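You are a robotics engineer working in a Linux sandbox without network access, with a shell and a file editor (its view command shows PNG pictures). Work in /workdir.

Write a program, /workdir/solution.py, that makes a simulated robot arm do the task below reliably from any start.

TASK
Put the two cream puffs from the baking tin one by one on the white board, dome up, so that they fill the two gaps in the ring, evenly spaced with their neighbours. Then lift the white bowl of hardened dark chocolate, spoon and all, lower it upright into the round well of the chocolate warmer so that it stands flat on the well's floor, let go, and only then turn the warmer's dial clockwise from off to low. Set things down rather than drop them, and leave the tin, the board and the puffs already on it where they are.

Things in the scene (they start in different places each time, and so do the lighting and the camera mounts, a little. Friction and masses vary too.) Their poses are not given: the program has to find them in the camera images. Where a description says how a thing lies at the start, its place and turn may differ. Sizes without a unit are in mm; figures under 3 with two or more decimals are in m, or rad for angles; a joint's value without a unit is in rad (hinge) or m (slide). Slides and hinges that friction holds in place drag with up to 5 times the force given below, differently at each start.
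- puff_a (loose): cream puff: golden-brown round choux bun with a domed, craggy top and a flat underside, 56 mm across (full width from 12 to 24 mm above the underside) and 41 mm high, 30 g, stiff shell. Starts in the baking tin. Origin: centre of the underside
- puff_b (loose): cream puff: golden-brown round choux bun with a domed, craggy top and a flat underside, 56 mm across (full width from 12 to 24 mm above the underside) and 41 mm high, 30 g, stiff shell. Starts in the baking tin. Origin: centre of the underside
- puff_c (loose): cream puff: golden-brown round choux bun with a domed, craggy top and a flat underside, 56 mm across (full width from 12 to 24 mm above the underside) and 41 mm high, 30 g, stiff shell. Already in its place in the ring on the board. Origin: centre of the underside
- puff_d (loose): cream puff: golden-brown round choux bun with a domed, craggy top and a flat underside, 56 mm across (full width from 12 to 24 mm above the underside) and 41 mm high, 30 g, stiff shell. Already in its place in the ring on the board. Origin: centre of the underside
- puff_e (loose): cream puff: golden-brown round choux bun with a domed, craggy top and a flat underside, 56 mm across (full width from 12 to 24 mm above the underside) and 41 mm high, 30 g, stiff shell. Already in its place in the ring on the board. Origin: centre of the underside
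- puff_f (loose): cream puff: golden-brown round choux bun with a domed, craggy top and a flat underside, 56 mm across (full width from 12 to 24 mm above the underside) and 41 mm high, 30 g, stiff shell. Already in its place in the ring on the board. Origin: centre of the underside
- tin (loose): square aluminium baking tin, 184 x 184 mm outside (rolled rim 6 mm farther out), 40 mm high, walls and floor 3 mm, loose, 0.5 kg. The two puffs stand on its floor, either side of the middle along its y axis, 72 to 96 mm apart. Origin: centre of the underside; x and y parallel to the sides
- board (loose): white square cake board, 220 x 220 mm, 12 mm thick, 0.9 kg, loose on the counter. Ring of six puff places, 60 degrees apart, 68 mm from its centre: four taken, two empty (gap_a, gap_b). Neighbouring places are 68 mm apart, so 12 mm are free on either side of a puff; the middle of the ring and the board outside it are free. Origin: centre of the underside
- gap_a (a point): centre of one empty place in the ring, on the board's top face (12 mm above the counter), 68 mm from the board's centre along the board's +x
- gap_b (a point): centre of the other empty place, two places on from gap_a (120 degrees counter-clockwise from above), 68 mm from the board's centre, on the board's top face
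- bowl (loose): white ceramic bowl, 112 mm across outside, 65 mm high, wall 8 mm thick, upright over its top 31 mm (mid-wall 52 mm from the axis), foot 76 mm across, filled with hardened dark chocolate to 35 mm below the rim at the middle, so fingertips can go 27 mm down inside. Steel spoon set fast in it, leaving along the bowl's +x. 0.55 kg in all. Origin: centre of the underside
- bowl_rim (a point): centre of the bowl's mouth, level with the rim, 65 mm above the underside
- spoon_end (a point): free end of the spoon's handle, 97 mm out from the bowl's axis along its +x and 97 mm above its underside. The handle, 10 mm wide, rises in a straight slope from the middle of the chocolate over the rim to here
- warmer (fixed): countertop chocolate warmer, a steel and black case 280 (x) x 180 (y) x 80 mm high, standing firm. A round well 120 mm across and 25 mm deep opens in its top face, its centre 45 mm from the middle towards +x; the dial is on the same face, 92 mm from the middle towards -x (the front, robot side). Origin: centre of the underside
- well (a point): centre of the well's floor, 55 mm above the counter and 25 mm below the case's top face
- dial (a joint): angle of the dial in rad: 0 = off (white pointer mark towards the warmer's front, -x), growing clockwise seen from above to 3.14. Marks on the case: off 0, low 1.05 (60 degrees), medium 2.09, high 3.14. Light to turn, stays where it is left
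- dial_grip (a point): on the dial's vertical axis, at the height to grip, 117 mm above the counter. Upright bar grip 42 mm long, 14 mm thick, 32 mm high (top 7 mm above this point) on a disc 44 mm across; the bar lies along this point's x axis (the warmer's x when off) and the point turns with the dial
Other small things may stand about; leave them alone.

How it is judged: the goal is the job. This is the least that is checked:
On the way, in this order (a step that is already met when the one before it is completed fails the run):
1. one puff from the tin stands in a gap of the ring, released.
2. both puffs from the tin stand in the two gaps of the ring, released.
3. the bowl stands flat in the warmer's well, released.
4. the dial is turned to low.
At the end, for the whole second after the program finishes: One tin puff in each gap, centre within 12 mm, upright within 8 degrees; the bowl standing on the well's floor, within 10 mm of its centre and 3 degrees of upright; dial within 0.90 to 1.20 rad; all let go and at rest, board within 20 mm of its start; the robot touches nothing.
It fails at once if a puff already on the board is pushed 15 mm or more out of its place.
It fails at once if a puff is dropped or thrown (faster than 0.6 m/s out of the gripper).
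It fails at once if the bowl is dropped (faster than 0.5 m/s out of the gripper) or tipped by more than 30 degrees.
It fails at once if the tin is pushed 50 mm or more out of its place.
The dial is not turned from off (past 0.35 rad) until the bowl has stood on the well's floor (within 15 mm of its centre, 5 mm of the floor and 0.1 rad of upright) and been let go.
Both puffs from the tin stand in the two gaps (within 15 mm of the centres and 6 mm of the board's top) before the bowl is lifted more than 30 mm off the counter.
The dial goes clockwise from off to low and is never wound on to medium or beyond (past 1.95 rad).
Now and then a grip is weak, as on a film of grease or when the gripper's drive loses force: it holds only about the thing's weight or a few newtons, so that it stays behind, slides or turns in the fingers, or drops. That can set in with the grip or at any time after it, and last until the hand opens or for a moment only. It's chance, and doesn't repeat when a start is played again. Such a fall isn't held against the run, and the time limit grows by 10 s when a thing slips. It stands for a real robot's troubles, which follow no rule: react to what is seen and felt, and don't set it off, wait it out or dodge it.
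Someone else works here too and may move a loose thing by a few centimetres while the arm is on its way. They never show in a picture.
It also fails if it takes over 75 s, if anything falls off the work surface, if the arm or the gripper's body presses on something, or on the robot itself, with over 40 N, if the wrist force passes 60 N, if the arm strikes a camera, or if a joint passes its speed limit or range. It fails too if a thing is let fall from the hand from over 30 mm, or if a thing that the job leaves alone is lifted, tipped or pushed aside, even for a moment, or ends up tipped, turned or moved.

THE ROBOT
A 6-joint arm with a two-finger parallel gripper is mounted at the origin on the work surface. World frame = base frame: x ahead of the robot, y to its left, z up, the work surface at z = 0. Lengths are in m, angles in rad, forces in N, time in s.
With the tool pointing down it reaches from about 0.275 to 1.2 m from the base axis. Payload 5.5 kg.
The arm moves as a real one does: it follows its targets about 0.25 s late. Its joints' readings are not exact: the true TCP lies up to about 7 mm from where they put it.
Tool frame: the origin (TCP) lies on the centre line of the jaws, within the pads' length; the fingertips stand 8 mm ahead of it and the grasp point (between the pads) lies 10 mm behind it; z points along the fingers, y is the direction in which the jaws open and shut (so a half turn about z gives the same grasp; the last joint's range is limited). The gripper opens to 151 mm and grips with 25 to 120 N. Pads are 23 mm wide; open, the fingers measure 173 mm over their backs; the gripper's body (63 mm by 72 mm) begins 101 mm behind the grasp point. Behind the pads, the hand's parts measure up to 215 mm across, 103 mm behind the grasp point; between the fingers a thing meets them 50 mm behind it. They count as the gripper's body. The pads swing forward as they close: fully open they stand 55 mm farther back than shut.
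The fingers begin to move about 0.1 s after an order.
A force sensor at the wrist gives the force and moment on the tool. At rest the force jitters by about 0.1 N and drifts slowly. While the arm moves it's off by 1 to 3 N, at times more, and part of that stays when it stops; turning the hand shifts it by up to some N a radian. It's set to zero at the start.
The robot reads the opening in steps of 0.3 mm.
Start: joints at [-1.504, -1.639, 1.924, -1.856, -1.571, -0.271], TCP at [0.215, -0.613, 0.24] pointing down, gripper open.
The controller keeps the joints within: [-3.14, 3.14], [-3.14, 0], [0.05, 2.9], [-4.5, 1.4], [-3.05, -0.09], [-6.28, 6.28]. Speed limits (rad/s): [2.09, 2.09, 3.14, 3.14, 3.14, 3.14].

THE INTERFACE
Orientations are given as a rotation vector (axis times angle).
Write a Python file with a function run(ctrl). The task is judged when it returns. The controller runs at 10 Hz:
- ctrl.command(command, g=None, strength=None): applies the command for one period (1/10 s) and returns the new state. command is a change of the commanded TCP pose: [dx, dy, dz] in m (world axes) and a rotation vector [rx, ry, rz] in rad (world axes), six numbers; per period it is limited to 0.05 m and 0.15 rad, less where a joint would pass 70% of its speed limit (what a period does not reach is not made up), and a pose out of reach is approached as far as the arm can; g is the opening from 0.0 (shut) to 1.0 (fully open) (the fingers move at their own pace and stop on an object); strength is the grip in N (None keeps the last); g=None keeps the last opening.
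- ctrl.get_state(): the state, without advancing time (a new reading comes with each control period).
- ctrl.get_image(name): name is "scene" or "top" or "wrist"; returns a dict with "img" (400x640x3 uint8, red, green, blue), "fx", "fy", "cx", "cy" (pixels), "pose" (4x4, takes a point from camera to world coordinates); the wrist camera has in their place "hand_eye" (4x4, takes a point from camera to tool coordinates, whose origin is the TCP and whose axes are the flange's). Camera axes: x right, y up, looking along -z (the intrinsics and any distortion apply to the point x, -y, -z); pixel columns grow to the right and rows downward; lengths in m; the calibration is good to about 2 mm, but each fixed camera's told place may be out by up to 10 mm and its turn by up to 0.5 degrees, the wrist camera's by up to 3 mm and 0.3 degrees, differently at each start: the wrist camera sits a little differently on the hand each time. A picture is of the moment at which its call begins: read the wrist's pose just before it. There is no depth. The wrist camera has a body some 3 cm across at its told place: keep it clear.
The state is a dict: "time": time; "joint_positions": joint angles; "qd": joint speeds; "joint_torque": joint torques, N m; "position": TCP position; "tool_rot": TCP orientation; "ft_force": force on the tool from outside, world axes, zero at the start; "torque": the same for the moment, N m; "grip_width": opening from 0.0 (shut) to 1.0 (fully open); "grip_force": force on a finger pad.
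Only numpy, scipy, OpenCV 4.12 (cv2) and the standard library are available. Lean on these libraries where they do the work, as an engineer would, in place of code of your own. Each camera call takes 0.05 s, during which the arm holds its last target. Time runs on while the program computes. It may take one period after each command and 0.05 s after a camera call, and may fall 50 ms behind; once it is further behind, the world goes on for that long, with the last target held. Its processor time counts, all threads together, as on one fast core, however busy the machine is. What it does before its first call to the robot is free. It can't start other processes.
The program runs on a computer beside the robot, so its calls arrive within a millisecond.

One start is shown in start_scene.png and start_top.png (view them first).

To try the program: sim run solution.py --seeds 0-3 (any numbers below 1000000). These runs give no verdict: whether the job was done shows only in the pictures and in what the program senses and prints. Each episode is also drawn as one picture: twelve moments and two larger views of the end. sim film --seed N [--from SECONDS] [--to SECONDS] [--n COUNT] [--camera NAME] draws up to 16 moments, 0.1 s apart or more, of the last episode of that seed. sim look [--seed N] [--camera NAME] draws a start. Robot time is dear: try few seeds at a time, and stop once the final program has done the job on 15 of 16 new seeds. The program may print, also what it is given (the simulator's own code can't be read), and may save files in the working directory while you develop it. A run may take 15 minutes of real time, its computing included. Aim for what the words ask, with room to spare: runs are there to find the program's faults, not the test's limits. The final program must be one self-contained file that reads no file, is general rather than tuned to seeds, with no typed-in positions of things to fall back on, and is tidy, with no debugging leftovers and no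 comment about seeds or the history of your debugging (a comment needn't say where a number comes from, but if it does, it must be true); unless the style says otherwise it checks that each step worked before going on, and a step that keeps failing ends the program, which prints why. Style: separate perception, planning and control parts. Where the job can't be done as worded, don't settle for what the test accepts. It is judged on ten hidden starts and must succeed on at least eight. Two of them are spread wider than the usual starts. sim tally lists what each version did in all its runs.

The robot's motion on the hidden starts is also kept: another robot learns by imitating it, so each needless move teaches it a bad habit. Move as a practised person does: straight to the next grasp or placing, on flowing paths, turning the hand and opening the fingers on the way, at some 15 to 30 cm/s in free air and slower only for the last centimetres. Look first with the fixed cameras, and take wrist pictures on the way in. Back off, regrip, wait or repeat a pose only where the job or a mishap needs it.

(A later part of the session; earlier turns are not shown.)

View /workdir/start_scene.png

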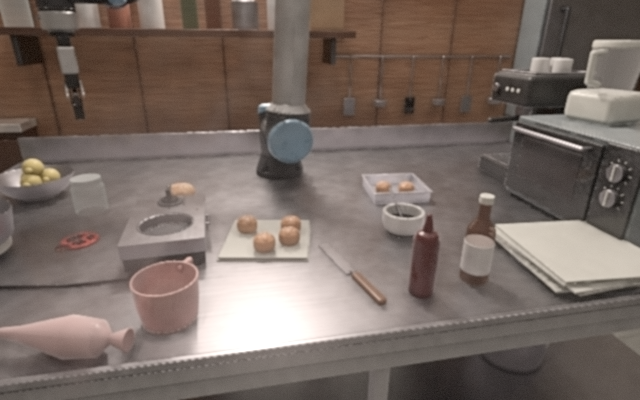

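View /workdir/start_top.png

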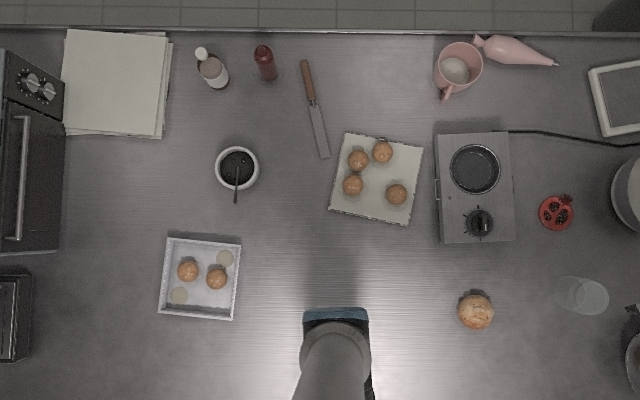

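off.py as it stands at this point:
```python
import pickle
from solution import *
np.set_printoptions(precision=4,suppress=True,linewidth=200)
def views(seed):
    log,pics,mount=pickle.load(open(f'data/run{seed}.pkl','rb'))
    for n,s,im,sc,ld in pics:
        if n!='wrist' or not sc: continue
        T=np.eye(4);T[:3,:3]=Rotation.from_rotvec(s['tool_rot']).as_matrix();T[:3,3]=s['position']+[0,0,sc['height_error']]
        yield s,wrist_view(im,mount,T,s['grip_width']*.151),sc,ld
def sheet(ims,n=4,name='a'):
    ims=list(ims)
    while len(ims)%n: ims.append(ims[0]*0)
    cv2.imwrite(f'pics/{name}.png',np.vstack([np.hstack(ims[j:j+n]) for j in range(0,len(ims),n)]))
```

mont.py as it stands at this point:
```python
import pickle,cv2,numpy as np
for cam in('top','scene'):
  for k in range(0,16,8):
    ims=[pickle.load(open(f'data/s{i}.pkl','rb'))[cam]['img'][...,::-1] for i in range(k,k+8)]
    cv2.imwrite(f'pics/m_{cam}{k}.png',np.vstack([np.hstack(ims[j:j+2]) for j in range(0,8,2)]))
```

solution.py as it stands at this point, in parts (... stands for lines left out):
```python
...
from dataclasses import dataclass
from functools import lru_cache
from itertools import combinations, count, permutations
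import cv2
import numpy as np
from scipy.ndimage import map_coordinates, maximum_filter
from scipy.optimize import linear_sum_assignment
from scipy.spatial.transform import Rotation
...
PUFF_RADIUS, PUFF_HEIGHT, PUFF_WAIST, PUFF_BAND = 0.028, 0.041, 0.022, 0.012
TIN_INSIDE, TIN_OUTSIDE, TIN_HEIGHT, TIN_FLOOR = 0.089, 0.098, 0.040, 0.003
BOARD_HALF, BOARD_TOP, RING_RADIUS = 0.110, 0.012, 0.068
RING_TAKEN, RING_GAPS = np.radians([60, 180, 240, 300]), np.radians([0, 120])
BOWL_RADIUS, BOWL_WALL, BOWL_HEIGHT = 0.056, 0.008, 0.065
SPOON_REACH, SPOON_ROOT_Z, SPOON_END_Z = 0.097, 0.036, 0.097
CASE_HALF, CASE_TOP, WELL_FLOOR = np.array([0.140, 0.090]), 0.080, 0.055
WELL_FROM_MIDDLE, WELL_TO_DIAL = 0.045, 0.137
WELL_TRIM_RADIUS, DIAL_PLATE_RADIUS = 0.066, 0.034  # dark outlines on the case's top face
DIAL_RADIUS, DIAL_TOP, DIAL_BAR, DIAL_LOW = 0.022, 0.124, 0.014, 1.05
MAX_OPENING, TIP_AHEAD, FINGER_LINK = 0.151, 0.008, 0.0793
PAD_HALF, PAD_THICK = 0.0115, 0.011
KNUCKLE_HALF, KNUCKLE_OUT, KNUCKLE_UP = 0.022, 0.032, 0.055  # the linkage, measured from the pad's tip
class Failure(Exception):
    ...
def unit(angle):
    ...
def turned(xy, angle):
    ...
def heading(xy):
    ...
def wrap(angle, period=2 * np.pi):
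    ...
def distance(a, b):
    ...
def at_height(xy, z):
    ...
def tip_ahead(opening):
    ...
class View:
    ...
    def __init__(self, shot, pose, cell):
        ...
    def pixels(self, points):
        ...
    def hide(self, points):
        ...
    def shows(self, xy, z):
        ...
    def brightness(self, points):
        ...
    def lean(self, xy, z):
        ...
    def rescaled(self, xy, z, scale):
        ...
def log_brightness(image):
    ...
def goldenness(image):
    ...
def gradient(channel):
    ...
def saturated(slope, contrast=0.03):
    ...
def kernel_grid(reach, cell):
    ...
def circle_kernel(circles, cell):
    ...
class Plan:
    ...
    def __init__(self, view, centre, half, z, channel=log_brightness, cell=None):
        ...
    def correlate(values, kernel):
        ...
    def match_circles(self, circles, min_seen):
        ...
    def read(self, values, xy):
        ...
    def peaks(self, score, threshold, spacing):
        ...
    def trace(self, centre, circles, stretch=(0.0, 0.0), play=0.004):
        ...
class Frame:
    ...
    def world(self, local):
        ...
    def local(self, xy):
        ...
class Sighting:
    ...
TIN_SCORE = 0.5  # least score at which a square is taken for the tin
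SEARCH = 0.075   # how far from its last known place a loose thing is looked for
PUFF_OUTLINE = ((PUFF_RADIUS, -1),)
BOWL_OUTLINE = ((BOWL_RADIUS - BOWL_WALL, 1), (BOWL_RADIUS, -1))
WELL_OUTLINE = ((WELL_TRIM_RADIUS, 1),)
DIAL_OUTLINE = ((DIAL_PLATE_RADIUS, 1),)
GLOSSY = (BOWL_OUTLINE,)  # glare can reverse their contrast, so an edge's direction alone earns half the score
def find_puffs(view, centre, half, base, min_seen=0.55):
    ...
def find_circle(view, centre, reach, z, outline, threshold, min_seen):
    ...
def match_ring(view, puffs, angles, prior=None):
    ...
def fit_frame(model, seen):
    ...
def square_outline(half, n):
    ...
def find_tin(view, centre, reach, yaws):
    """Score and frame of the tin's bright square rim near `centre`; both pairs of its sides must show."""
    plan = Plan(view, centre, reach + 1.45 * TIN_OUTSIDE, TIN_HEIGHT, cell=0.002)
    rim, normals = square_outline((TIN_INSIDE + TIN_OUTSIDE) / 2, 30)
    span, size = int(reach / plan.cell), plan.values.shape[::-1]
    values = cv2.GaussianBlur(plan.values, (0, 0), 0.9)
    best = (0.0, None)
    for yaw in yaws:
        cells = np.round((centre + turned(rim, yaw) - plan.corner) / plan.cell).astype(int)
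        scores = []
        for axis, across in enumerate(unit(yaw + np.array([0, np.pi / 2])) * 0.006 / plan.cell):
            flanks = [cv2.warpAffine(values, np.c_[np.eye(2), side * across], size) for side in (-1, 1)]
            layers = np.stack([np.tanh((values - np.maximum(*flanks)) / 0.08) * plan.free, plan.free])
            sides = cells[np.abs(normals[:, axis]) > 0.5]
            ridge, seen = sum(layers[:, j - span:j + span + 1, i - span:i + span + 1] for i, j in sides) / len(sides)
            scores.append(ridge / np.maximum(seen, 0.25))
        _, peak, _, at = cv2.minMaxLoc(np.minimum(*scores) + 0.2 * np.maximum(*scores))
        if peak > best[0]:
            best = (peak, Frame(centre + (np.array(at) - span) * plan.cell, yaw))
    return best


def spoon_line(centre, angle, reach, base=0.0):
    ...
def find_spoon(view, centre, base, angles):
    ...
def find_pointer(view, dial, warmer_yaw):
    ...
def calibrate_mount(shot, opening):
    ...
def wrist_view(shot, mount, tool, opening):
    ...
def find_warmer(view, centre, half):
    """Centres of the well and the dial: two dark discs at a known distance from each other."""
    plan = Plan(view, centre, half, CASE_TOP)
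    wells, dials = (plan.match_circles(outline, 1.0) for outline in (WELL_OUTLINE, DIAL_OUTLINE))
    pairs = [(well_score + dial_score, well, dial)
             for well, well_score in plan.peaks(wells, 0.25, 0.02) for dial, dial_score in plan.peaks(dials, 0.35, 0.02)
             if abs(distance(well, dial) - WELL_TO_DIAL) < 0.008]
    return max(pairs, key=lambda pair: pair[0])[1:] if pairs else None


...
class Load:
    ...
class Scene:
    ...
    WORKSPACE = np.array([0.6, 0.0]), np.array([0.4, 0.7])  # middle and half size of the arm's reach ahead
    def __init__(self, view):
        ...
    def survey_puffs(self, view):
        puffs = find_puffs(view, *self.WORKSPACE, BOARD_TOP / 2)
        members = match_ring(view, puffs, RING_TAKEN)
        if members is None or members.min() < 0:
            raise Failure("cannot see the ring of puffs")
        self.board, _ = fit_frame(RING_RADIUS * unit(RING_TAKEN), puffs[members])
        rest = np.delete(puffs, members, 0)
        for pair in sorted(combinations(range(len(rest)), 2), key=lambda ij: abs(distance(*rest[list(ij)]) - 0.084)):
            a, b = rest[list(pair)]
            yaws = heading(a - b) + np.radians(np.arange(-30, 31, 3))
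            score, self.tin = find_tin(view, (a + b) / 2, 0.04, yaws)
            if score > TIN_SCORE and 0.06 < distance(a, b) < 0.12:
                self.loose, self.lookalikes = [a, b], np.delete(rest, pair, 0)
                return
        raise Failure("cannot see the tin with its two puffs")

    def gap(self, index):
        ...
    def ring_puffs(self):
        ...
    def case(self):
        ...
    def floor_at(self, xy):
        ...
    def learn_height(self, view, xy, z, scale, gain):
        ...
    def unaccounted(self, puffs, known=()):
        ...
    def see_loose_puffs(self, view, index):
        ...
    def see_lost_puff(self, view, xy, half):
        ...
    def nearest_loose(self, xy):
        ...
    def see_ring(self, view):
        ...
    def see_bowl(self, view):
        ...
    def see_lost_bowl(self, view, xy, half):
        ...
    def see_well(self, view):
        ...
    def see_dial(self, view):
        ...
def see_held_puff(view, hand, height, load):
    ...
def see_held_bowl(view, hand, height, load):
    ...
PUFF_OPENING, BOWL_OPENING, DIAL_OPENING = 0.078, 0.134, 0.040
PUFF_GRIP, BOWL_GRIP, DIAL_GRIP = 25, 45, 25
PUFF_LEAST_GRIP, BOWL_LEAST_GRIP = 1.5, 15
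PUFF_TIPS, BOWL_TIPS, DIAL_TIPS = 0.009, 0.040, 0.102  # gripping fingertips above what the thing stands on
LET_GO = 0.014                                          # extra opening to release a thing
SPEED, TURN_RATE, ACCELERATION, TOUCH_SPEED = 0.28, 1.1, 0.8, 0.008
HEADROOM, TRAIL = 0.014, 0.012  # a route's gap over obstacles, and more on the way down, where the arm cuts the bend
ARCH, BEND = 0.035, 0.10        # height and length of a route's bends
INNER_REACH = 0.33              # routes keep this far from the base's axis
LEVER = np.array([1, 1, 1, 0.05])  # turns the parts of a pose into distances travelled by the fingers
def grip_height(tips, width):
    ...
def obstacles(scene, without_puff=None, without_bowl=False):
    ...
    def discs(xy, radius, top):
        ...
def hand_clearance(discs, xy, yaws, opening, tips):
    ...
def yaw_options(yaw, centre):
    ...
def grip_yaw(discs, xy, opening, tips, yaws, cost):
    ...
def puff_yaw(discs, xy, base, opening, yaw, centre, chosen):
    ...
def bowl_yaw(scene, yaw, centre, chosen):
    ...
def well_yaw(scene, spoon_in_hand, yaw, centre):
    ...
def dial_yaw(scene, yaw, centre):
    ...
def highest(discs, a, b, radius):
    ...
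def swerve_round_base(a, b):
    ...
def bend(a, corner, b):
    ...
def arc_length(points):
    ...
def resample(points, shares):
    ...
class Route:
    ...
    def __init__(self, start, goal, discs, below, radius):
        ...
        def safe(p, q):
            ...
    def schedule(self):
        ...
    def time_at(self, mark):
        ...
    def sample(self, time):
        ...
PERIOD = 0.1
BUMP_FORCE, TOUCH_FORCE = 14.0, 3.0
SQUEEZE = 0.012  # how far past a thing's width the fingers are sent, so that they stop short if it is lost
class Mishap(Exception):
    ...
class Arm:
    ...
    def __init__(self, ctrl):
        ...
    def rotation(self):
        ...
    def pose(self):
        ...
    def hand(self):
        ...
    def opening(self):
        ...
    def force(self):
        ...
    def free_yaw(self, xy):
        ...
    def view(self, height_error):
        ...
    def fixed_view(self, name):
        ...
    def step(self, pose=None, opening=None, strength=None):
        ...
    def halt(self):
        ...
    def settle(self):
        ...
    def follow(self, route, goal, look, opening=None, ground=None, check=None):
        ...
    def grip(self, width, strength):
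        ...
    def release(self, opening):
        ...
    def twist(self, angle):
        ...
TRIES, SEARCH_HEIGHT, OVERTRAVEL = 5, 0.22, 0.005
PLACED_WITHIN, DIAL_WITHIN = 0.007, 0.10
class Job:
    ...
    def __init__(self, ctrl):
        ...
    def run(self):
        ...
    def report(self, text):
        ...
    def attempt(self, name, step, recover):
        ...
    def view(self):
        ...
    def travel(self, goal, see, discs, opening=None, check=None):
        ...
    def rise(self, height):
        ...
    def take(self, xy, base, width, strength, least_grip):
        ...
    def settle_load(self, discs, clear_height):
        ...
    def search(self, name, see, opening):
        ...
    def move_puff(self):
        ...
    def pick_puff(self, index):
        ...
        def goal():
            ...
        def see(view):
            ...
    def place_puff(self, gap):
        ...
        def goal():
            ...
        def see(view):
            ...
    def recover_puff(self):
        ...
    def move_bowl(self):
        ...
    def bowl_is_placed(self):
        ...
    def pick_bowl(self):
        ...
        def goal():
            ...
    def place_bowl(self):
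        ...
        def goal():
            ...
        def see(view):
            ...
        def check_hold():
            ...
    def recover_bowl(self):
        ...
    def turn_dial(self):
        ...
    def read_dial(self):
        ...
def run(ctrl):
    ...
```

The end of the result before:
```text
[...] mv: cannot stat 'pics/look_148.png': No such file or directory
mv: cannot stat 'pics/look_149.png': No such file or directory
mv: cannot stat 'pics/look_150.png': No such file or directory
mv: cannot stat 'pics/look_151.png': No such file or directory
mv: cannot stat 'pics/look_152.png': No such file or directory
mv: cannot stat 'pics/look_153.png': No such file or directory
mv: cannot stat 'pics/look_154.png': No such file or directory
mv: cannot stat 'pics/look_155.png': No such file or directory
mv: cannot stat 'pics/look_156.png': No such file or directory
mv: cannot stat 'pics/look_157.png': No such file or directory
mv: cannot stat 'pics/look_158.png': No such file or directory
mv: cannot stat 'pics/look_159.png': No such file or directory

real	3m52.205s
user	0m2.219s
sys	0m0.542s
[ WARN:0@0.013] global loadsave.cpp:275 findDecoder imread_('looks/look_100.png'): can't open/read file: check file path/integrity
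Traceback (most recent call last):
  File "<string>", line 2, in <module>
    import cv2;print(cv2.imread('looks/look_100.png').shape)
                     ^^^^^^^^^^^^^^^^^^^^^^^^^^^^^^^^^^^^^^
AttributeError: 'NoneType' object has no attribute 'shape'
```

```bash
cd /workdir; ls pics | grep look | tr '\n' ' '; python3 -c "
import cv2;print(cv2.imread('pics/look_5.png').shape)"
```

```text
look_1.png look_10.png look_11.png look_12.png look_13.png look_14.png look_15.png look_16.png look_17.png look_18.png look_19.png look_2.png look_20.png look_21.png look_22.png look_23.png look_24.png look_25.png look_26.png look_27.png look_28.png look_29.png look_3.png look_30.png look_31.png look_32.png look_33.png look_34.png look_35.png look_36.png look_37.png look_38.png look_39.png look_4.png look_40.png look_41.png look_42.png look_43.png look_44.png look_45.png look_46.png look_47.png look_48.png look_49.png look_5.png look_50.png look_51.png look_52.png look_53.png look_54.png look_55.png look_56.png look_57.png look_58.png look_59.png look_6.png look_60.png look_61.png look_7.png look_8.png look_9.png (400, 640, 3)
```

```bash
cd /workdir; cat > t11.py <<'E'
from off import *
cams=[pickle.load(open(f'data/s{i}.pkl','rb'))['top'] for i in range(16)]
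pose=np.eye(4); pose[:3,3]=np.mean([c['pose'][:3,3] for c in cams],0); pose[:3,:3]=Rotation.from_matrix([c['pose'][:3,:3] for c in cams]).mean().as_matrix()
ims=[];rows=[]
for k in range(2,62):
    img=cv2.imread(f'pics/look_{k}.png')[...,::-1].copy(); v=View(dict(cams[0],img=img),pose,.002); o=img[...,::-1].copy()
    try:
        sc=Scene(v)
        p=Plan(v,*Scene.WORKSPACE,.065); b=p.peaks(p.match_circles(BOWL_OUTLINE,1),.2,.02)
        ts=find_tin(v,sc.tin.xy,.01,[sc.tin.yaw])[0]
        a=np.radians(np.arange(0,360,2.)); s1=find_spoon(v,sc.bowl,0,a)[1]; s2=find_spoon(v,sc.bowl,0,a[np.abs(wrap(a-sc.spoon))>.4])[1]
        P=Plan(v,*Scene.WORKSPACE,.028,goldenness); m=P.match_circles(PUFF_OUTLINE,.55); ps=P.read(m,np.vstack([sc.ring_puffs(),sc.loose])).min()
        rows.append([k,b[0][1],b[1][1],ts,s1,s2,ps,distance(sc.well,sc.dial),sc.warmer_yaw,*sc.bowl,*sc.tin.xy,np.abs(sc.tin.local(np.array(sc.loose))).max()])
        def pts(p,col):
            for u in v.pixels(p).reshape(-1,2): cv2.circle(o,tuple(np.round(u).astype(int)),2,col,-1)
        pts(at_height(np.array(sc.loose),.03),(255,0,0));pts(at_height([sc.gap(0),sc.gap(1)],.012),(0,0,255));pts(at_height([sc.well,sc.dial],.08),(0,255,0))
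        pts(spoon_line(sc.bowl,np.array(sc.spoon),np.array([0,.12])),(0,255,255));pts(at_height(sc.tin.world(square_outline(.094,2)[0]),.04),(0,255,0))
    except Failure as f: print(k,f)
    ims.append(cv2.putText(o[30:320,130:530].copy(),str(k),(5,20),0,.6,(0,255,0)))
r=np.array(rows);print('k bowl bowl2 tin spoon spoon2 puff wd wyaw bx by tx ty loc');print(r.min(0));print(r.max(0)); print(r[:,0][r[:,3]<.62],r[:,0][r[:,4]-r[:,5]<.06],r[:,0][r[:,1]<.55])
sheet(ims[:30],5);sheet(ims[30:],5,'b')
E
python3 t11.py
```

View /workdir/pics/a.png

View /workdir/pics/b.png

```text
16 cannot see the tin with its two puffs
18 cannot see the tin with its two puffs
30 cannot see the tin with its two puffs
35 cannot see the tin with its two puffs
42 cannot see the tin with its two puffs
44 cannot see the tin with its two puffs
57 cannot see the tin with its two puffs
k bowl bowl2 tin spoon spoon2 puff wd wyaw bx by tx ty loc
[ 2.      0.5209  0.2527  0.5209  0.1534  0.0436  0.8172  0.1351 -0.1459  0.5064  0.1511  0.3259  0.1513  0.0378]
[61.      0.9126  0.3513  1.0734  0.25    0.1405  0.9619  0.1443  0.1638  0.6946  0.432   0.5178  0.4138  0.0512]
[ 4.  7. 10. 15. 17.] [] [32. 34. 53.]
```

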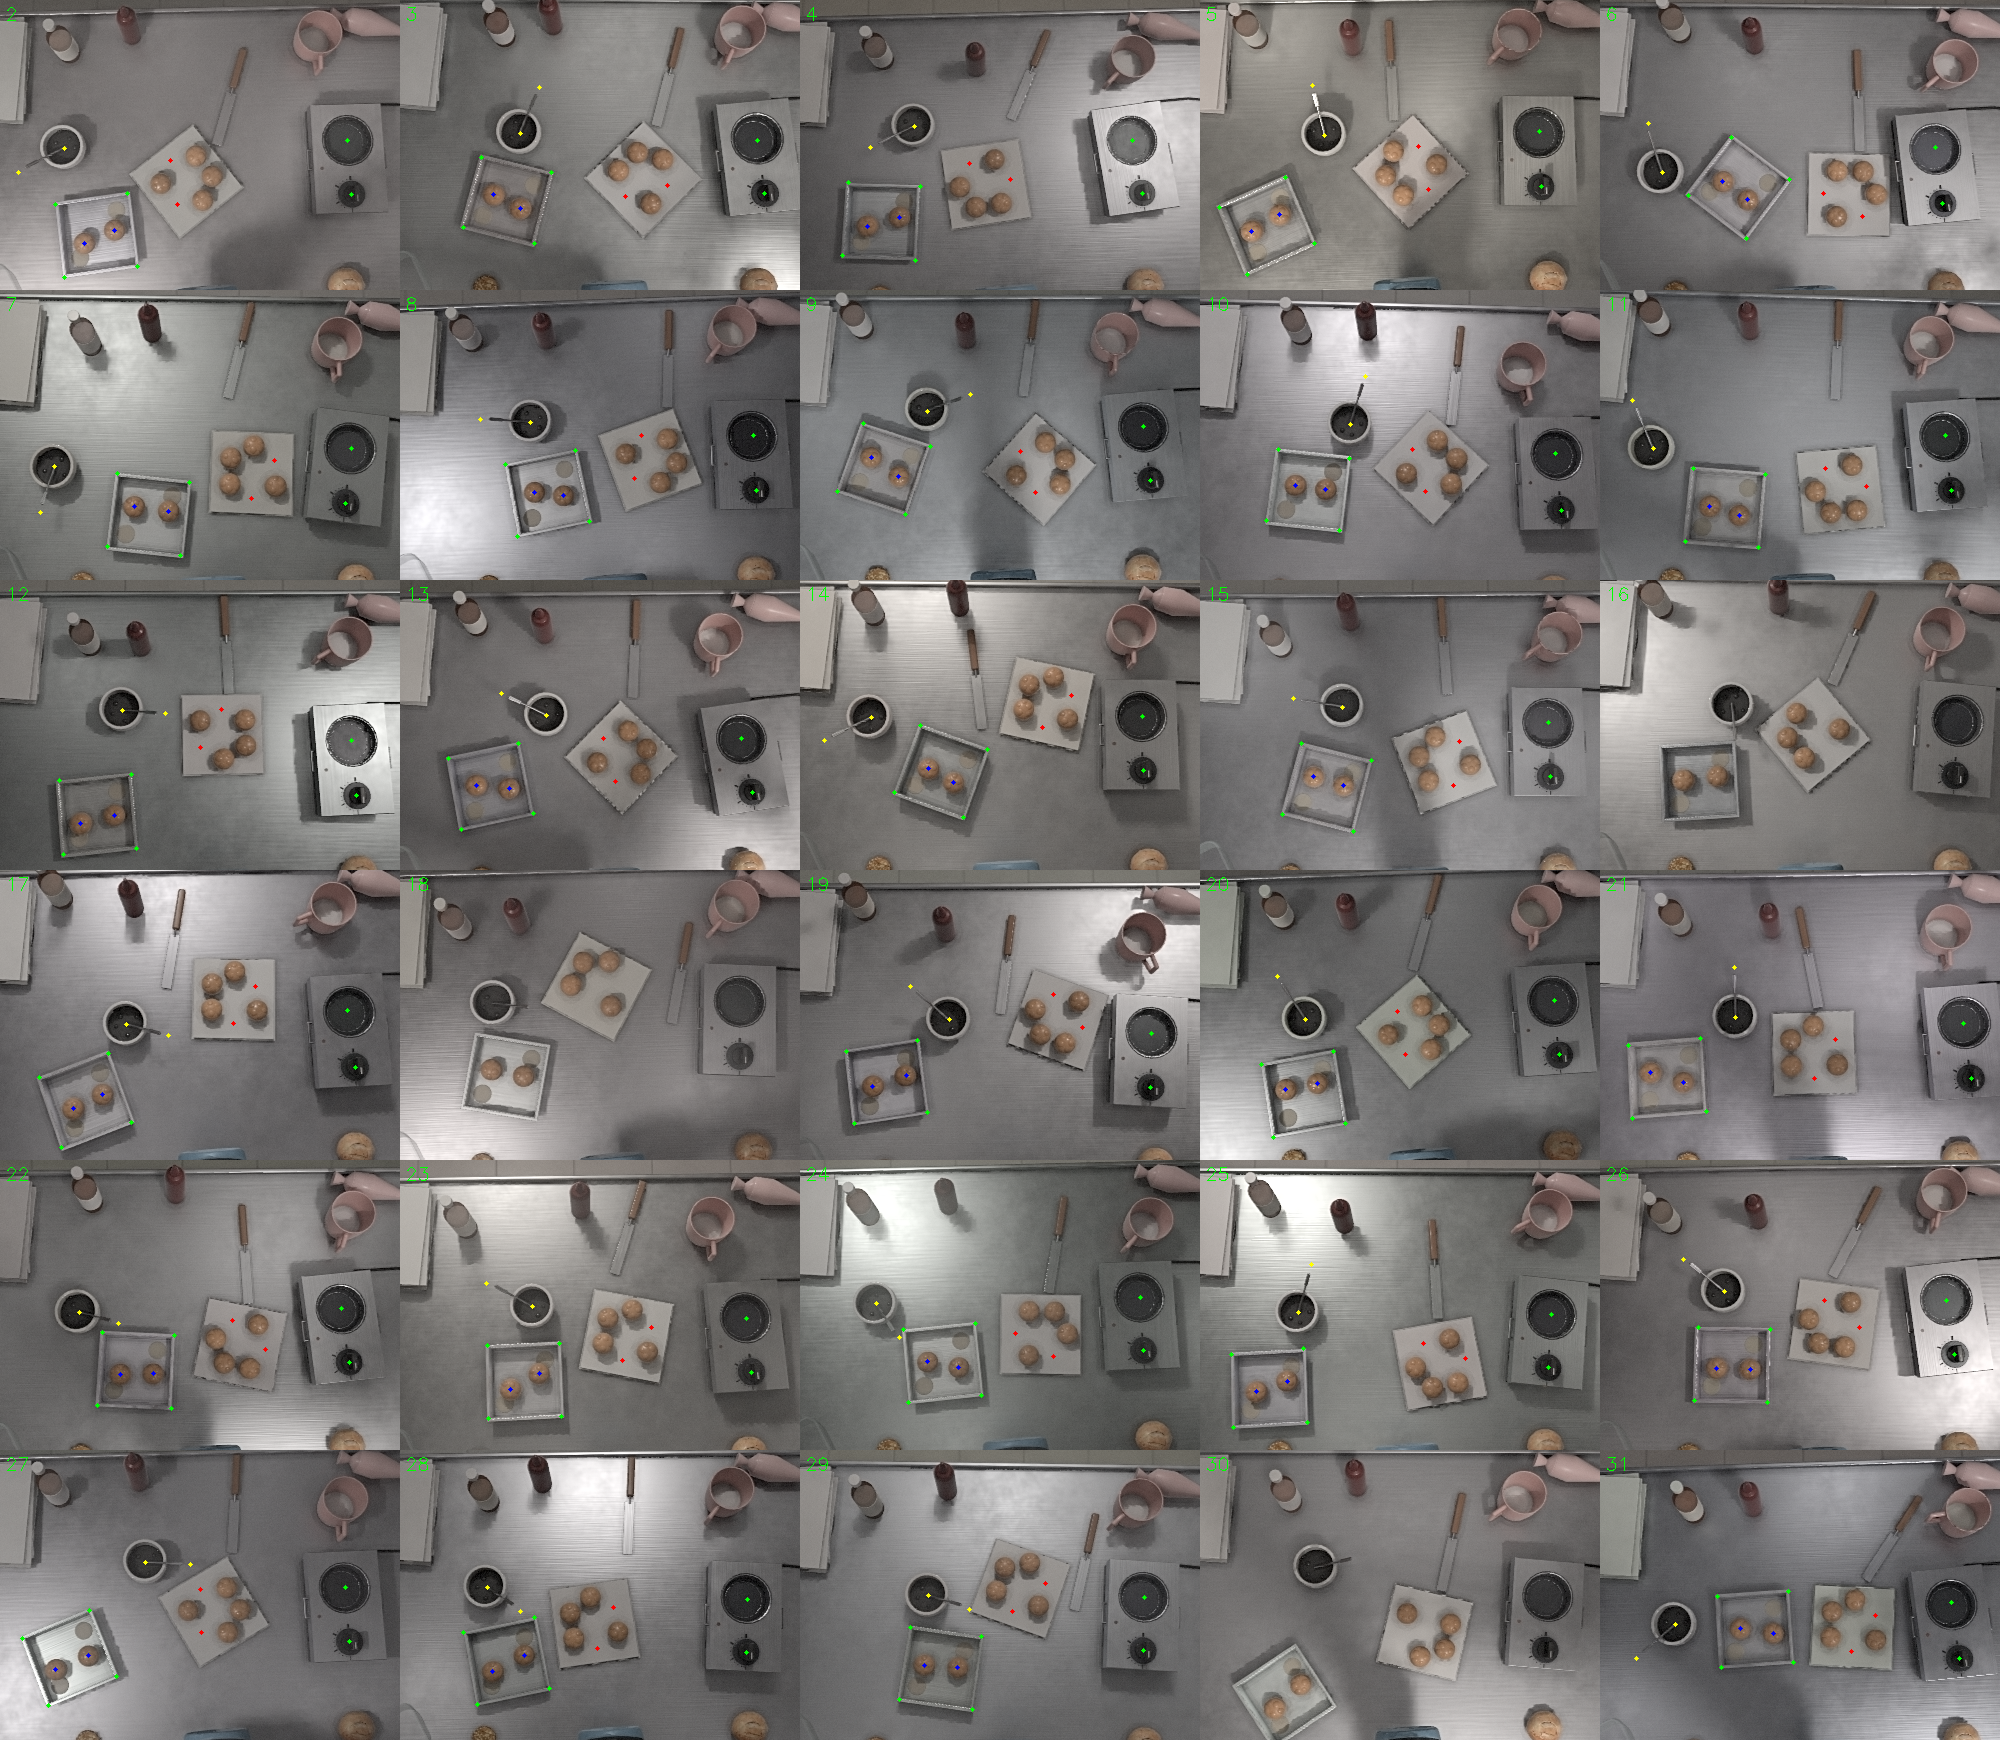

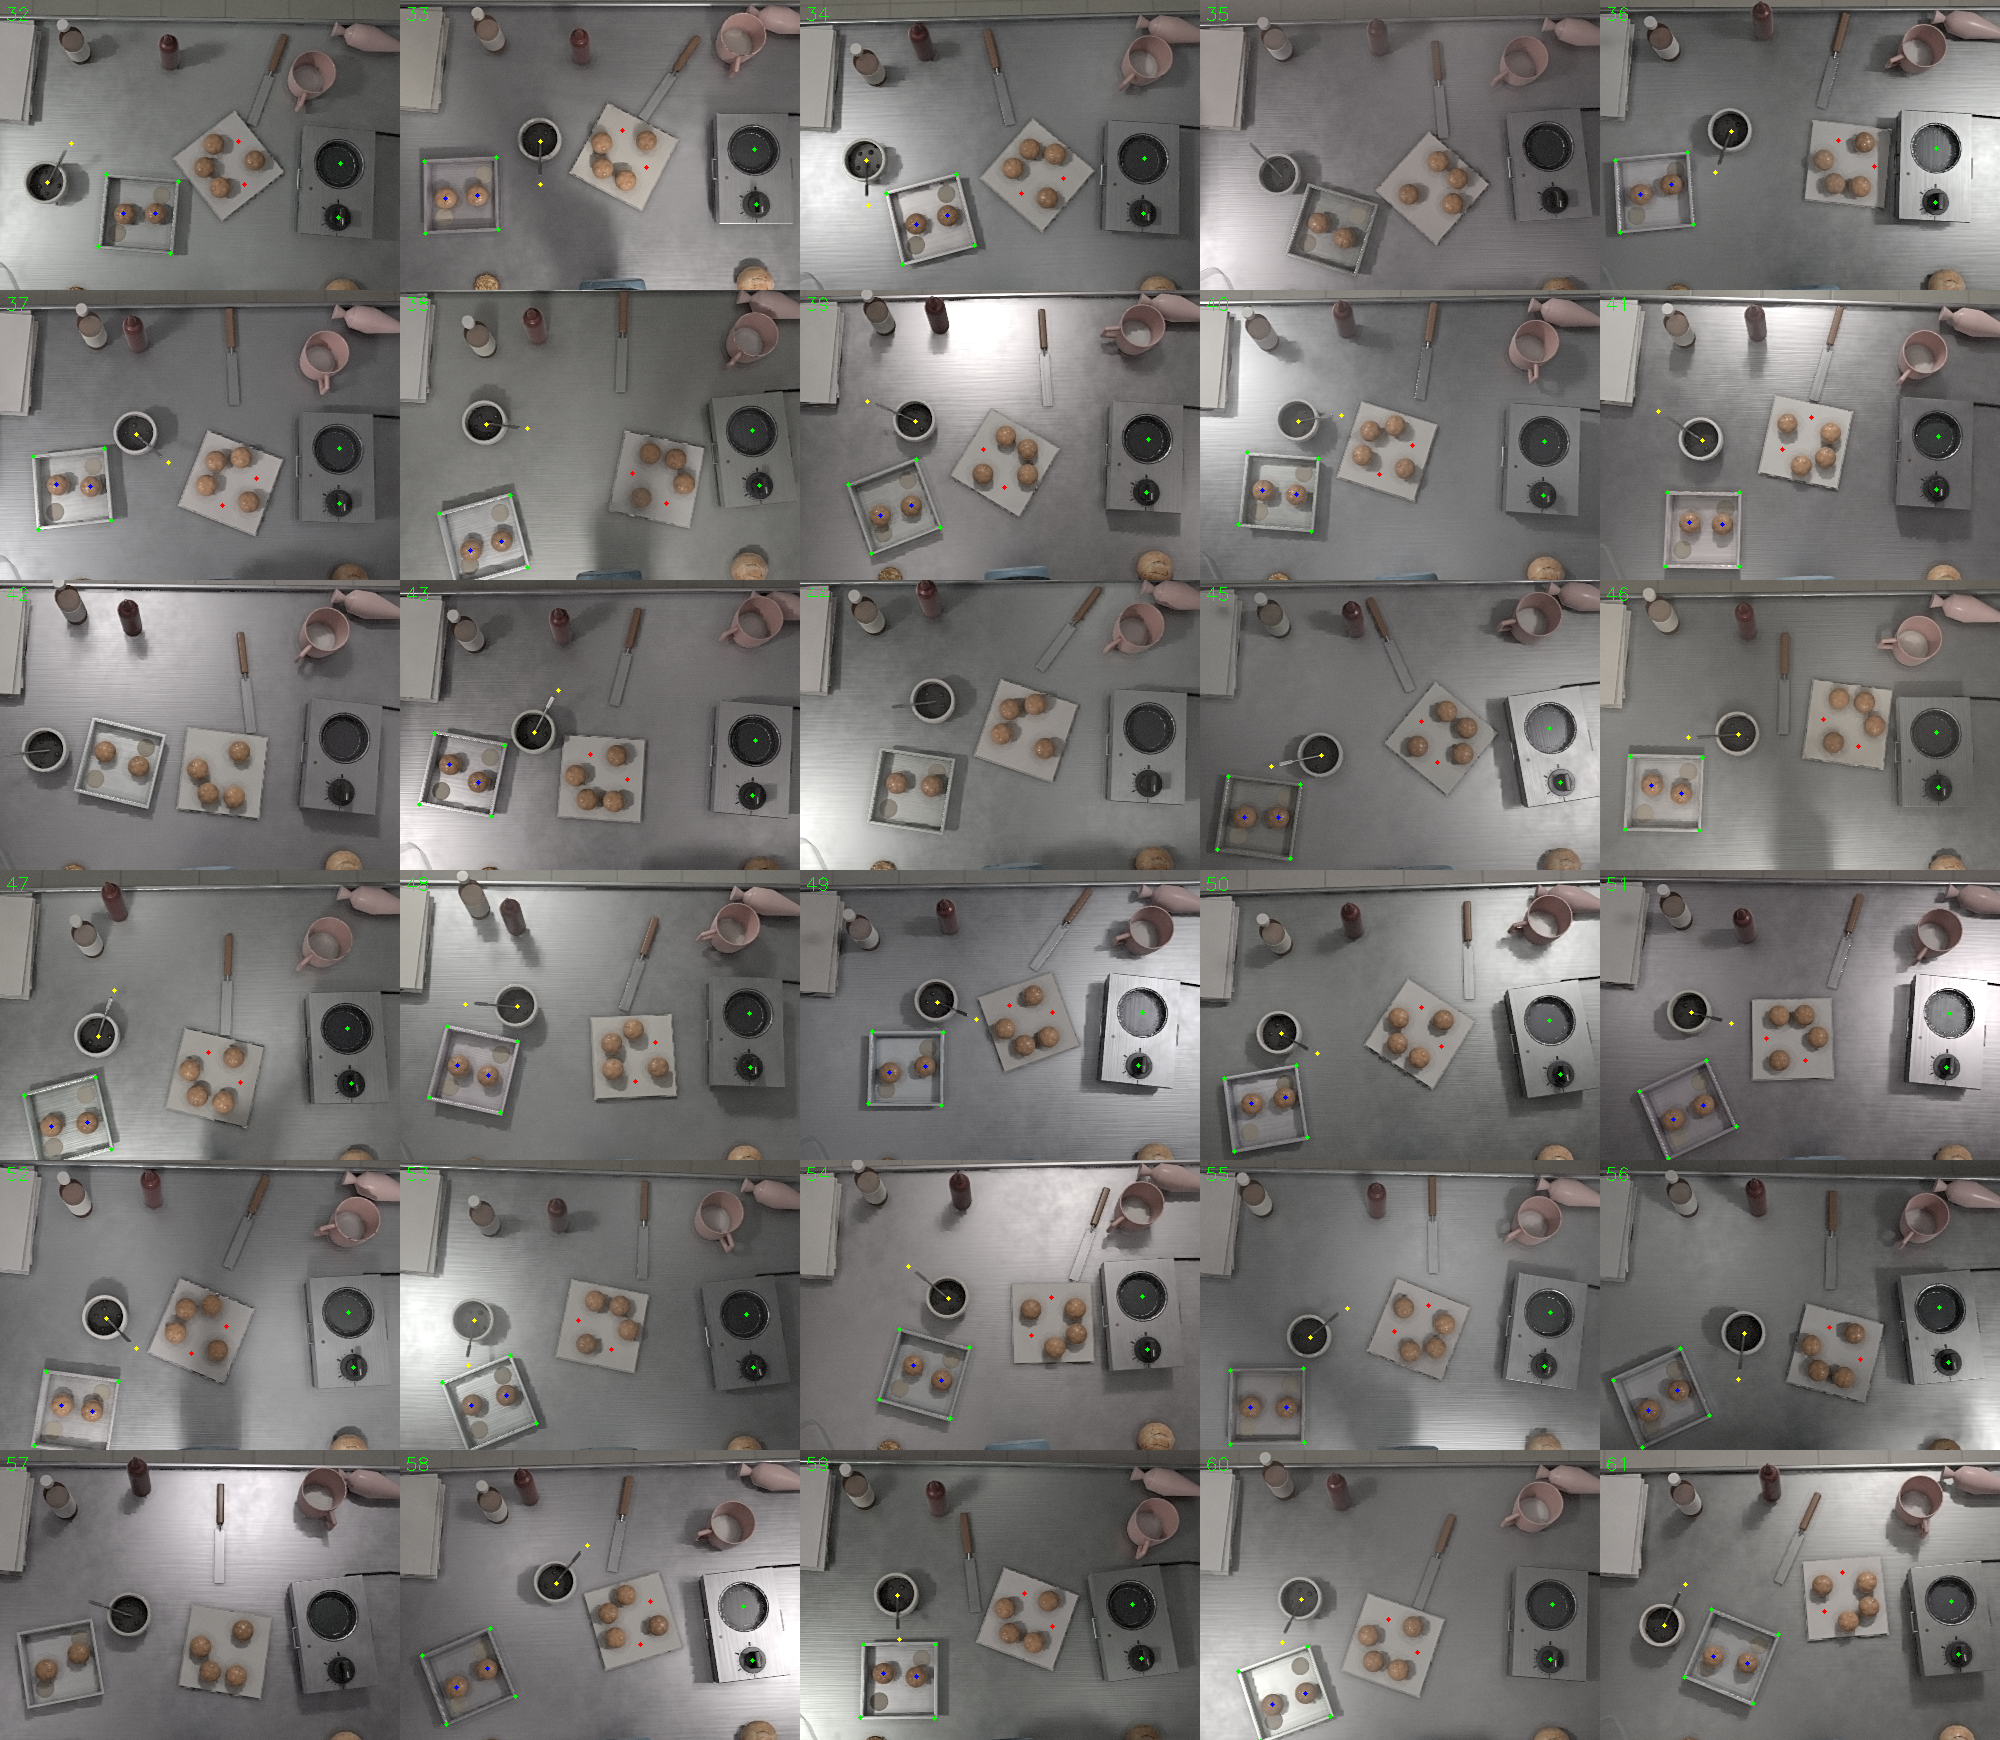

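```bash
cd /workdir; python3 - <<'E'
s=open('solution.py').read()
def rep(a,b):
    global s
    assert s.count(a)>=1,a
    s=s.replace(a,b)
def cut(a,b,new):
    global s
    i=s.index(a);j=s.index(b,i) if b else len(s); s=s[:i]+new+s[j:]
rep('''            layers = np.stack([np.tanh((values - np.maximum(*flanks)) / 0.08) * plan.free, plan.free])
''','''            steps = np.tanh((values - np.stack(flanks)) / 0.08)
            # A rim mostly outshines both its flanks, but against a glaring counter it only differs from them.
            layers = np.stack([(steps.min(0) / 2 + np.abs(steps).prod(0)) / 1.5 * plan.free, plan.free])
''')
rep("abs(distance(well, dial) - WELL_TO_DIAL) < 0.008","abs(distance(well, dial) - WELL_TO_DIAL) < 0.012")
cut("        for pair in sorted(comb","    def gap(",'''        fits = []
        for pair in combinations(range(len(rest)), 2):
            a, b = rest[list(pair)]
            if 0.06 < distance(a, b) < 0.11:
                fits.append((*find_tin(view, (a + b) / 2, 0.03, heading(a - b) + np.radians(np.arange(-33, 34, 3))), pair))
        score, self.tin, pair = max(fits, key=lambda fit: fit[0], default=(0.0, None, None))
        if score < TIN_SCORE / 2:
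            raise Failure("cannot see the tin with its two puffs")
        self.loose, self.lookalikes = list(rest[list(pair)]), np.delete(rest, pair, 0)

''')
open('solution.py','w').write(s)
E
sed -i 's/sheet(ims\[:30\],5);.*/w=np.argsort(r[:,3])[:15];print(r[w][:,[0,3]].T);sheet([ims[int(r[i,0])-2] for i in w],5)/' t11.py; python3 t11.py; cat > t12.py <<'E'
from off import *
for seed in list(range(12))+[20,22,23]:
    V=list(views(seed)); T=V[-1][2]['tin']; out=[]
    for s,v,sc,ld in V:
        if ld or distance(s['position'][:2],T['xy'])>.25 or not sc['loose']: continue
        k,f=find_tin(v,T['xy']+.012,.06,T['yaw']+np.radians([0,-4,4])); out.append('%.2f:%.0f'%(k,distance(f.xy,T['xy'])*1e3 if f else -1))
    print(seed,*out)
E
python3 t12.py
```

View /workdir/pics/a.png

```text
k bowl bowl2 tin spoon spoon2 puff wd wyaw bx by tx ty loc
[ 2.      0.5209  0.2527  0.5901  0.1534  0.0436  0.8172  0.1351 -0.1459  0.5064  0.1511  0.3259  0.1513  0.0378]
[61.      0.9126  0.3513  1.0777  0.25    0.1405  0.9619  0.1443  0.1638  0.6946  0.4338  0.5178  0.4138  0.0515]
[16. 35.] [] [32. 34. 53.]
[[16.     35.     46.     44.     18.     57.     48.      7.     42.     10.     21.     30.     27.      4.     17.    ]
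 [ 0.5901  0.5996  0.642   0.6601  0.6617  0.6667  0.7068  0.713   0.7222  0.7266  0.7331  0.7342  0.7409  0.7729  0.7733]]
0 0.23:66 0.73:3 0.91:0 0.76:0 1.01:0 1.01:0 0.93:0 0.68:0 0.94:2 0.88:2 0.78:0 0.67:2
1 0.38:30 0.66:3 0.72:3 0.63:3 0.57:2 0.61:6 0.65:3 0.62:3 0.98:3 0.83:3 0.87:0 0.87:0
2 0.43:36 0.70:3 0.84:3 0.85:3 0.52:2 0.80:0 0.71:0 0.53:4
3 0.22:74 0.40:2 0.84:2 0.83:2 0.85:3 0.80:3 0.82:2 0.78:2 0.85:2 0.61:3 0.78:0 0.78:0
4 0.27:3 0.63:3 0.87:2 0.73:3 0.07:62 0.82:3 0.94:3 0.76:3 0.69:3
5 0.22:72 0.65:0 0.70:0 0.74:0 0.74:0 0.75:0 0.83:0 0.83:2 0.45:0 0.78:0 0.83:0 0.81:3
6 0.14:75 0.33:28 0.72:2 0.62:2 0.73:2 0.92:0 0.80:2 0.41:2
7 0.20:70 0.45:2 1.03:0 0.81:0 0.91:2 0.82:2 0.67:0 0.69:0
8 0.23:66 0.45:0 0.72:2 0.72:2 0.47:3 0.59:2 0.62:2 0.59:3
9 0.26:61 0.41:2 0.83:0 0.71:0 0.89:0 0.88:0 0.49:2 0.37:20
10 0.20:40 0.42:3 0.70:2 0.52:4 0.57:3 0.60:2 0.66:2 0.58:4 0.70:2 0.82:0 0.66:0 0.54:4
11 0.30:65 0.32:3 0.51:2 0.53:2 0.57:2 0.60:0 0.56:2 0.46:0
20 0.15:23 0.18:28 0.81:4 0.84:4 0.61:4 0.71:2 0.76:0 0.82:0 0.50:4 0.43:9
22 0.22:54 0.44:28 0.58:3 0.53:3 0.61:4 0.11:41 0.62:0 0.87:0 0.65:2 0.57:38
23 0.20:72 0.64:2 0.99:2 0.89:0 0.22:18 0.41:4 0.77:3 0.85:2 0.87:3 0.72:3
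```

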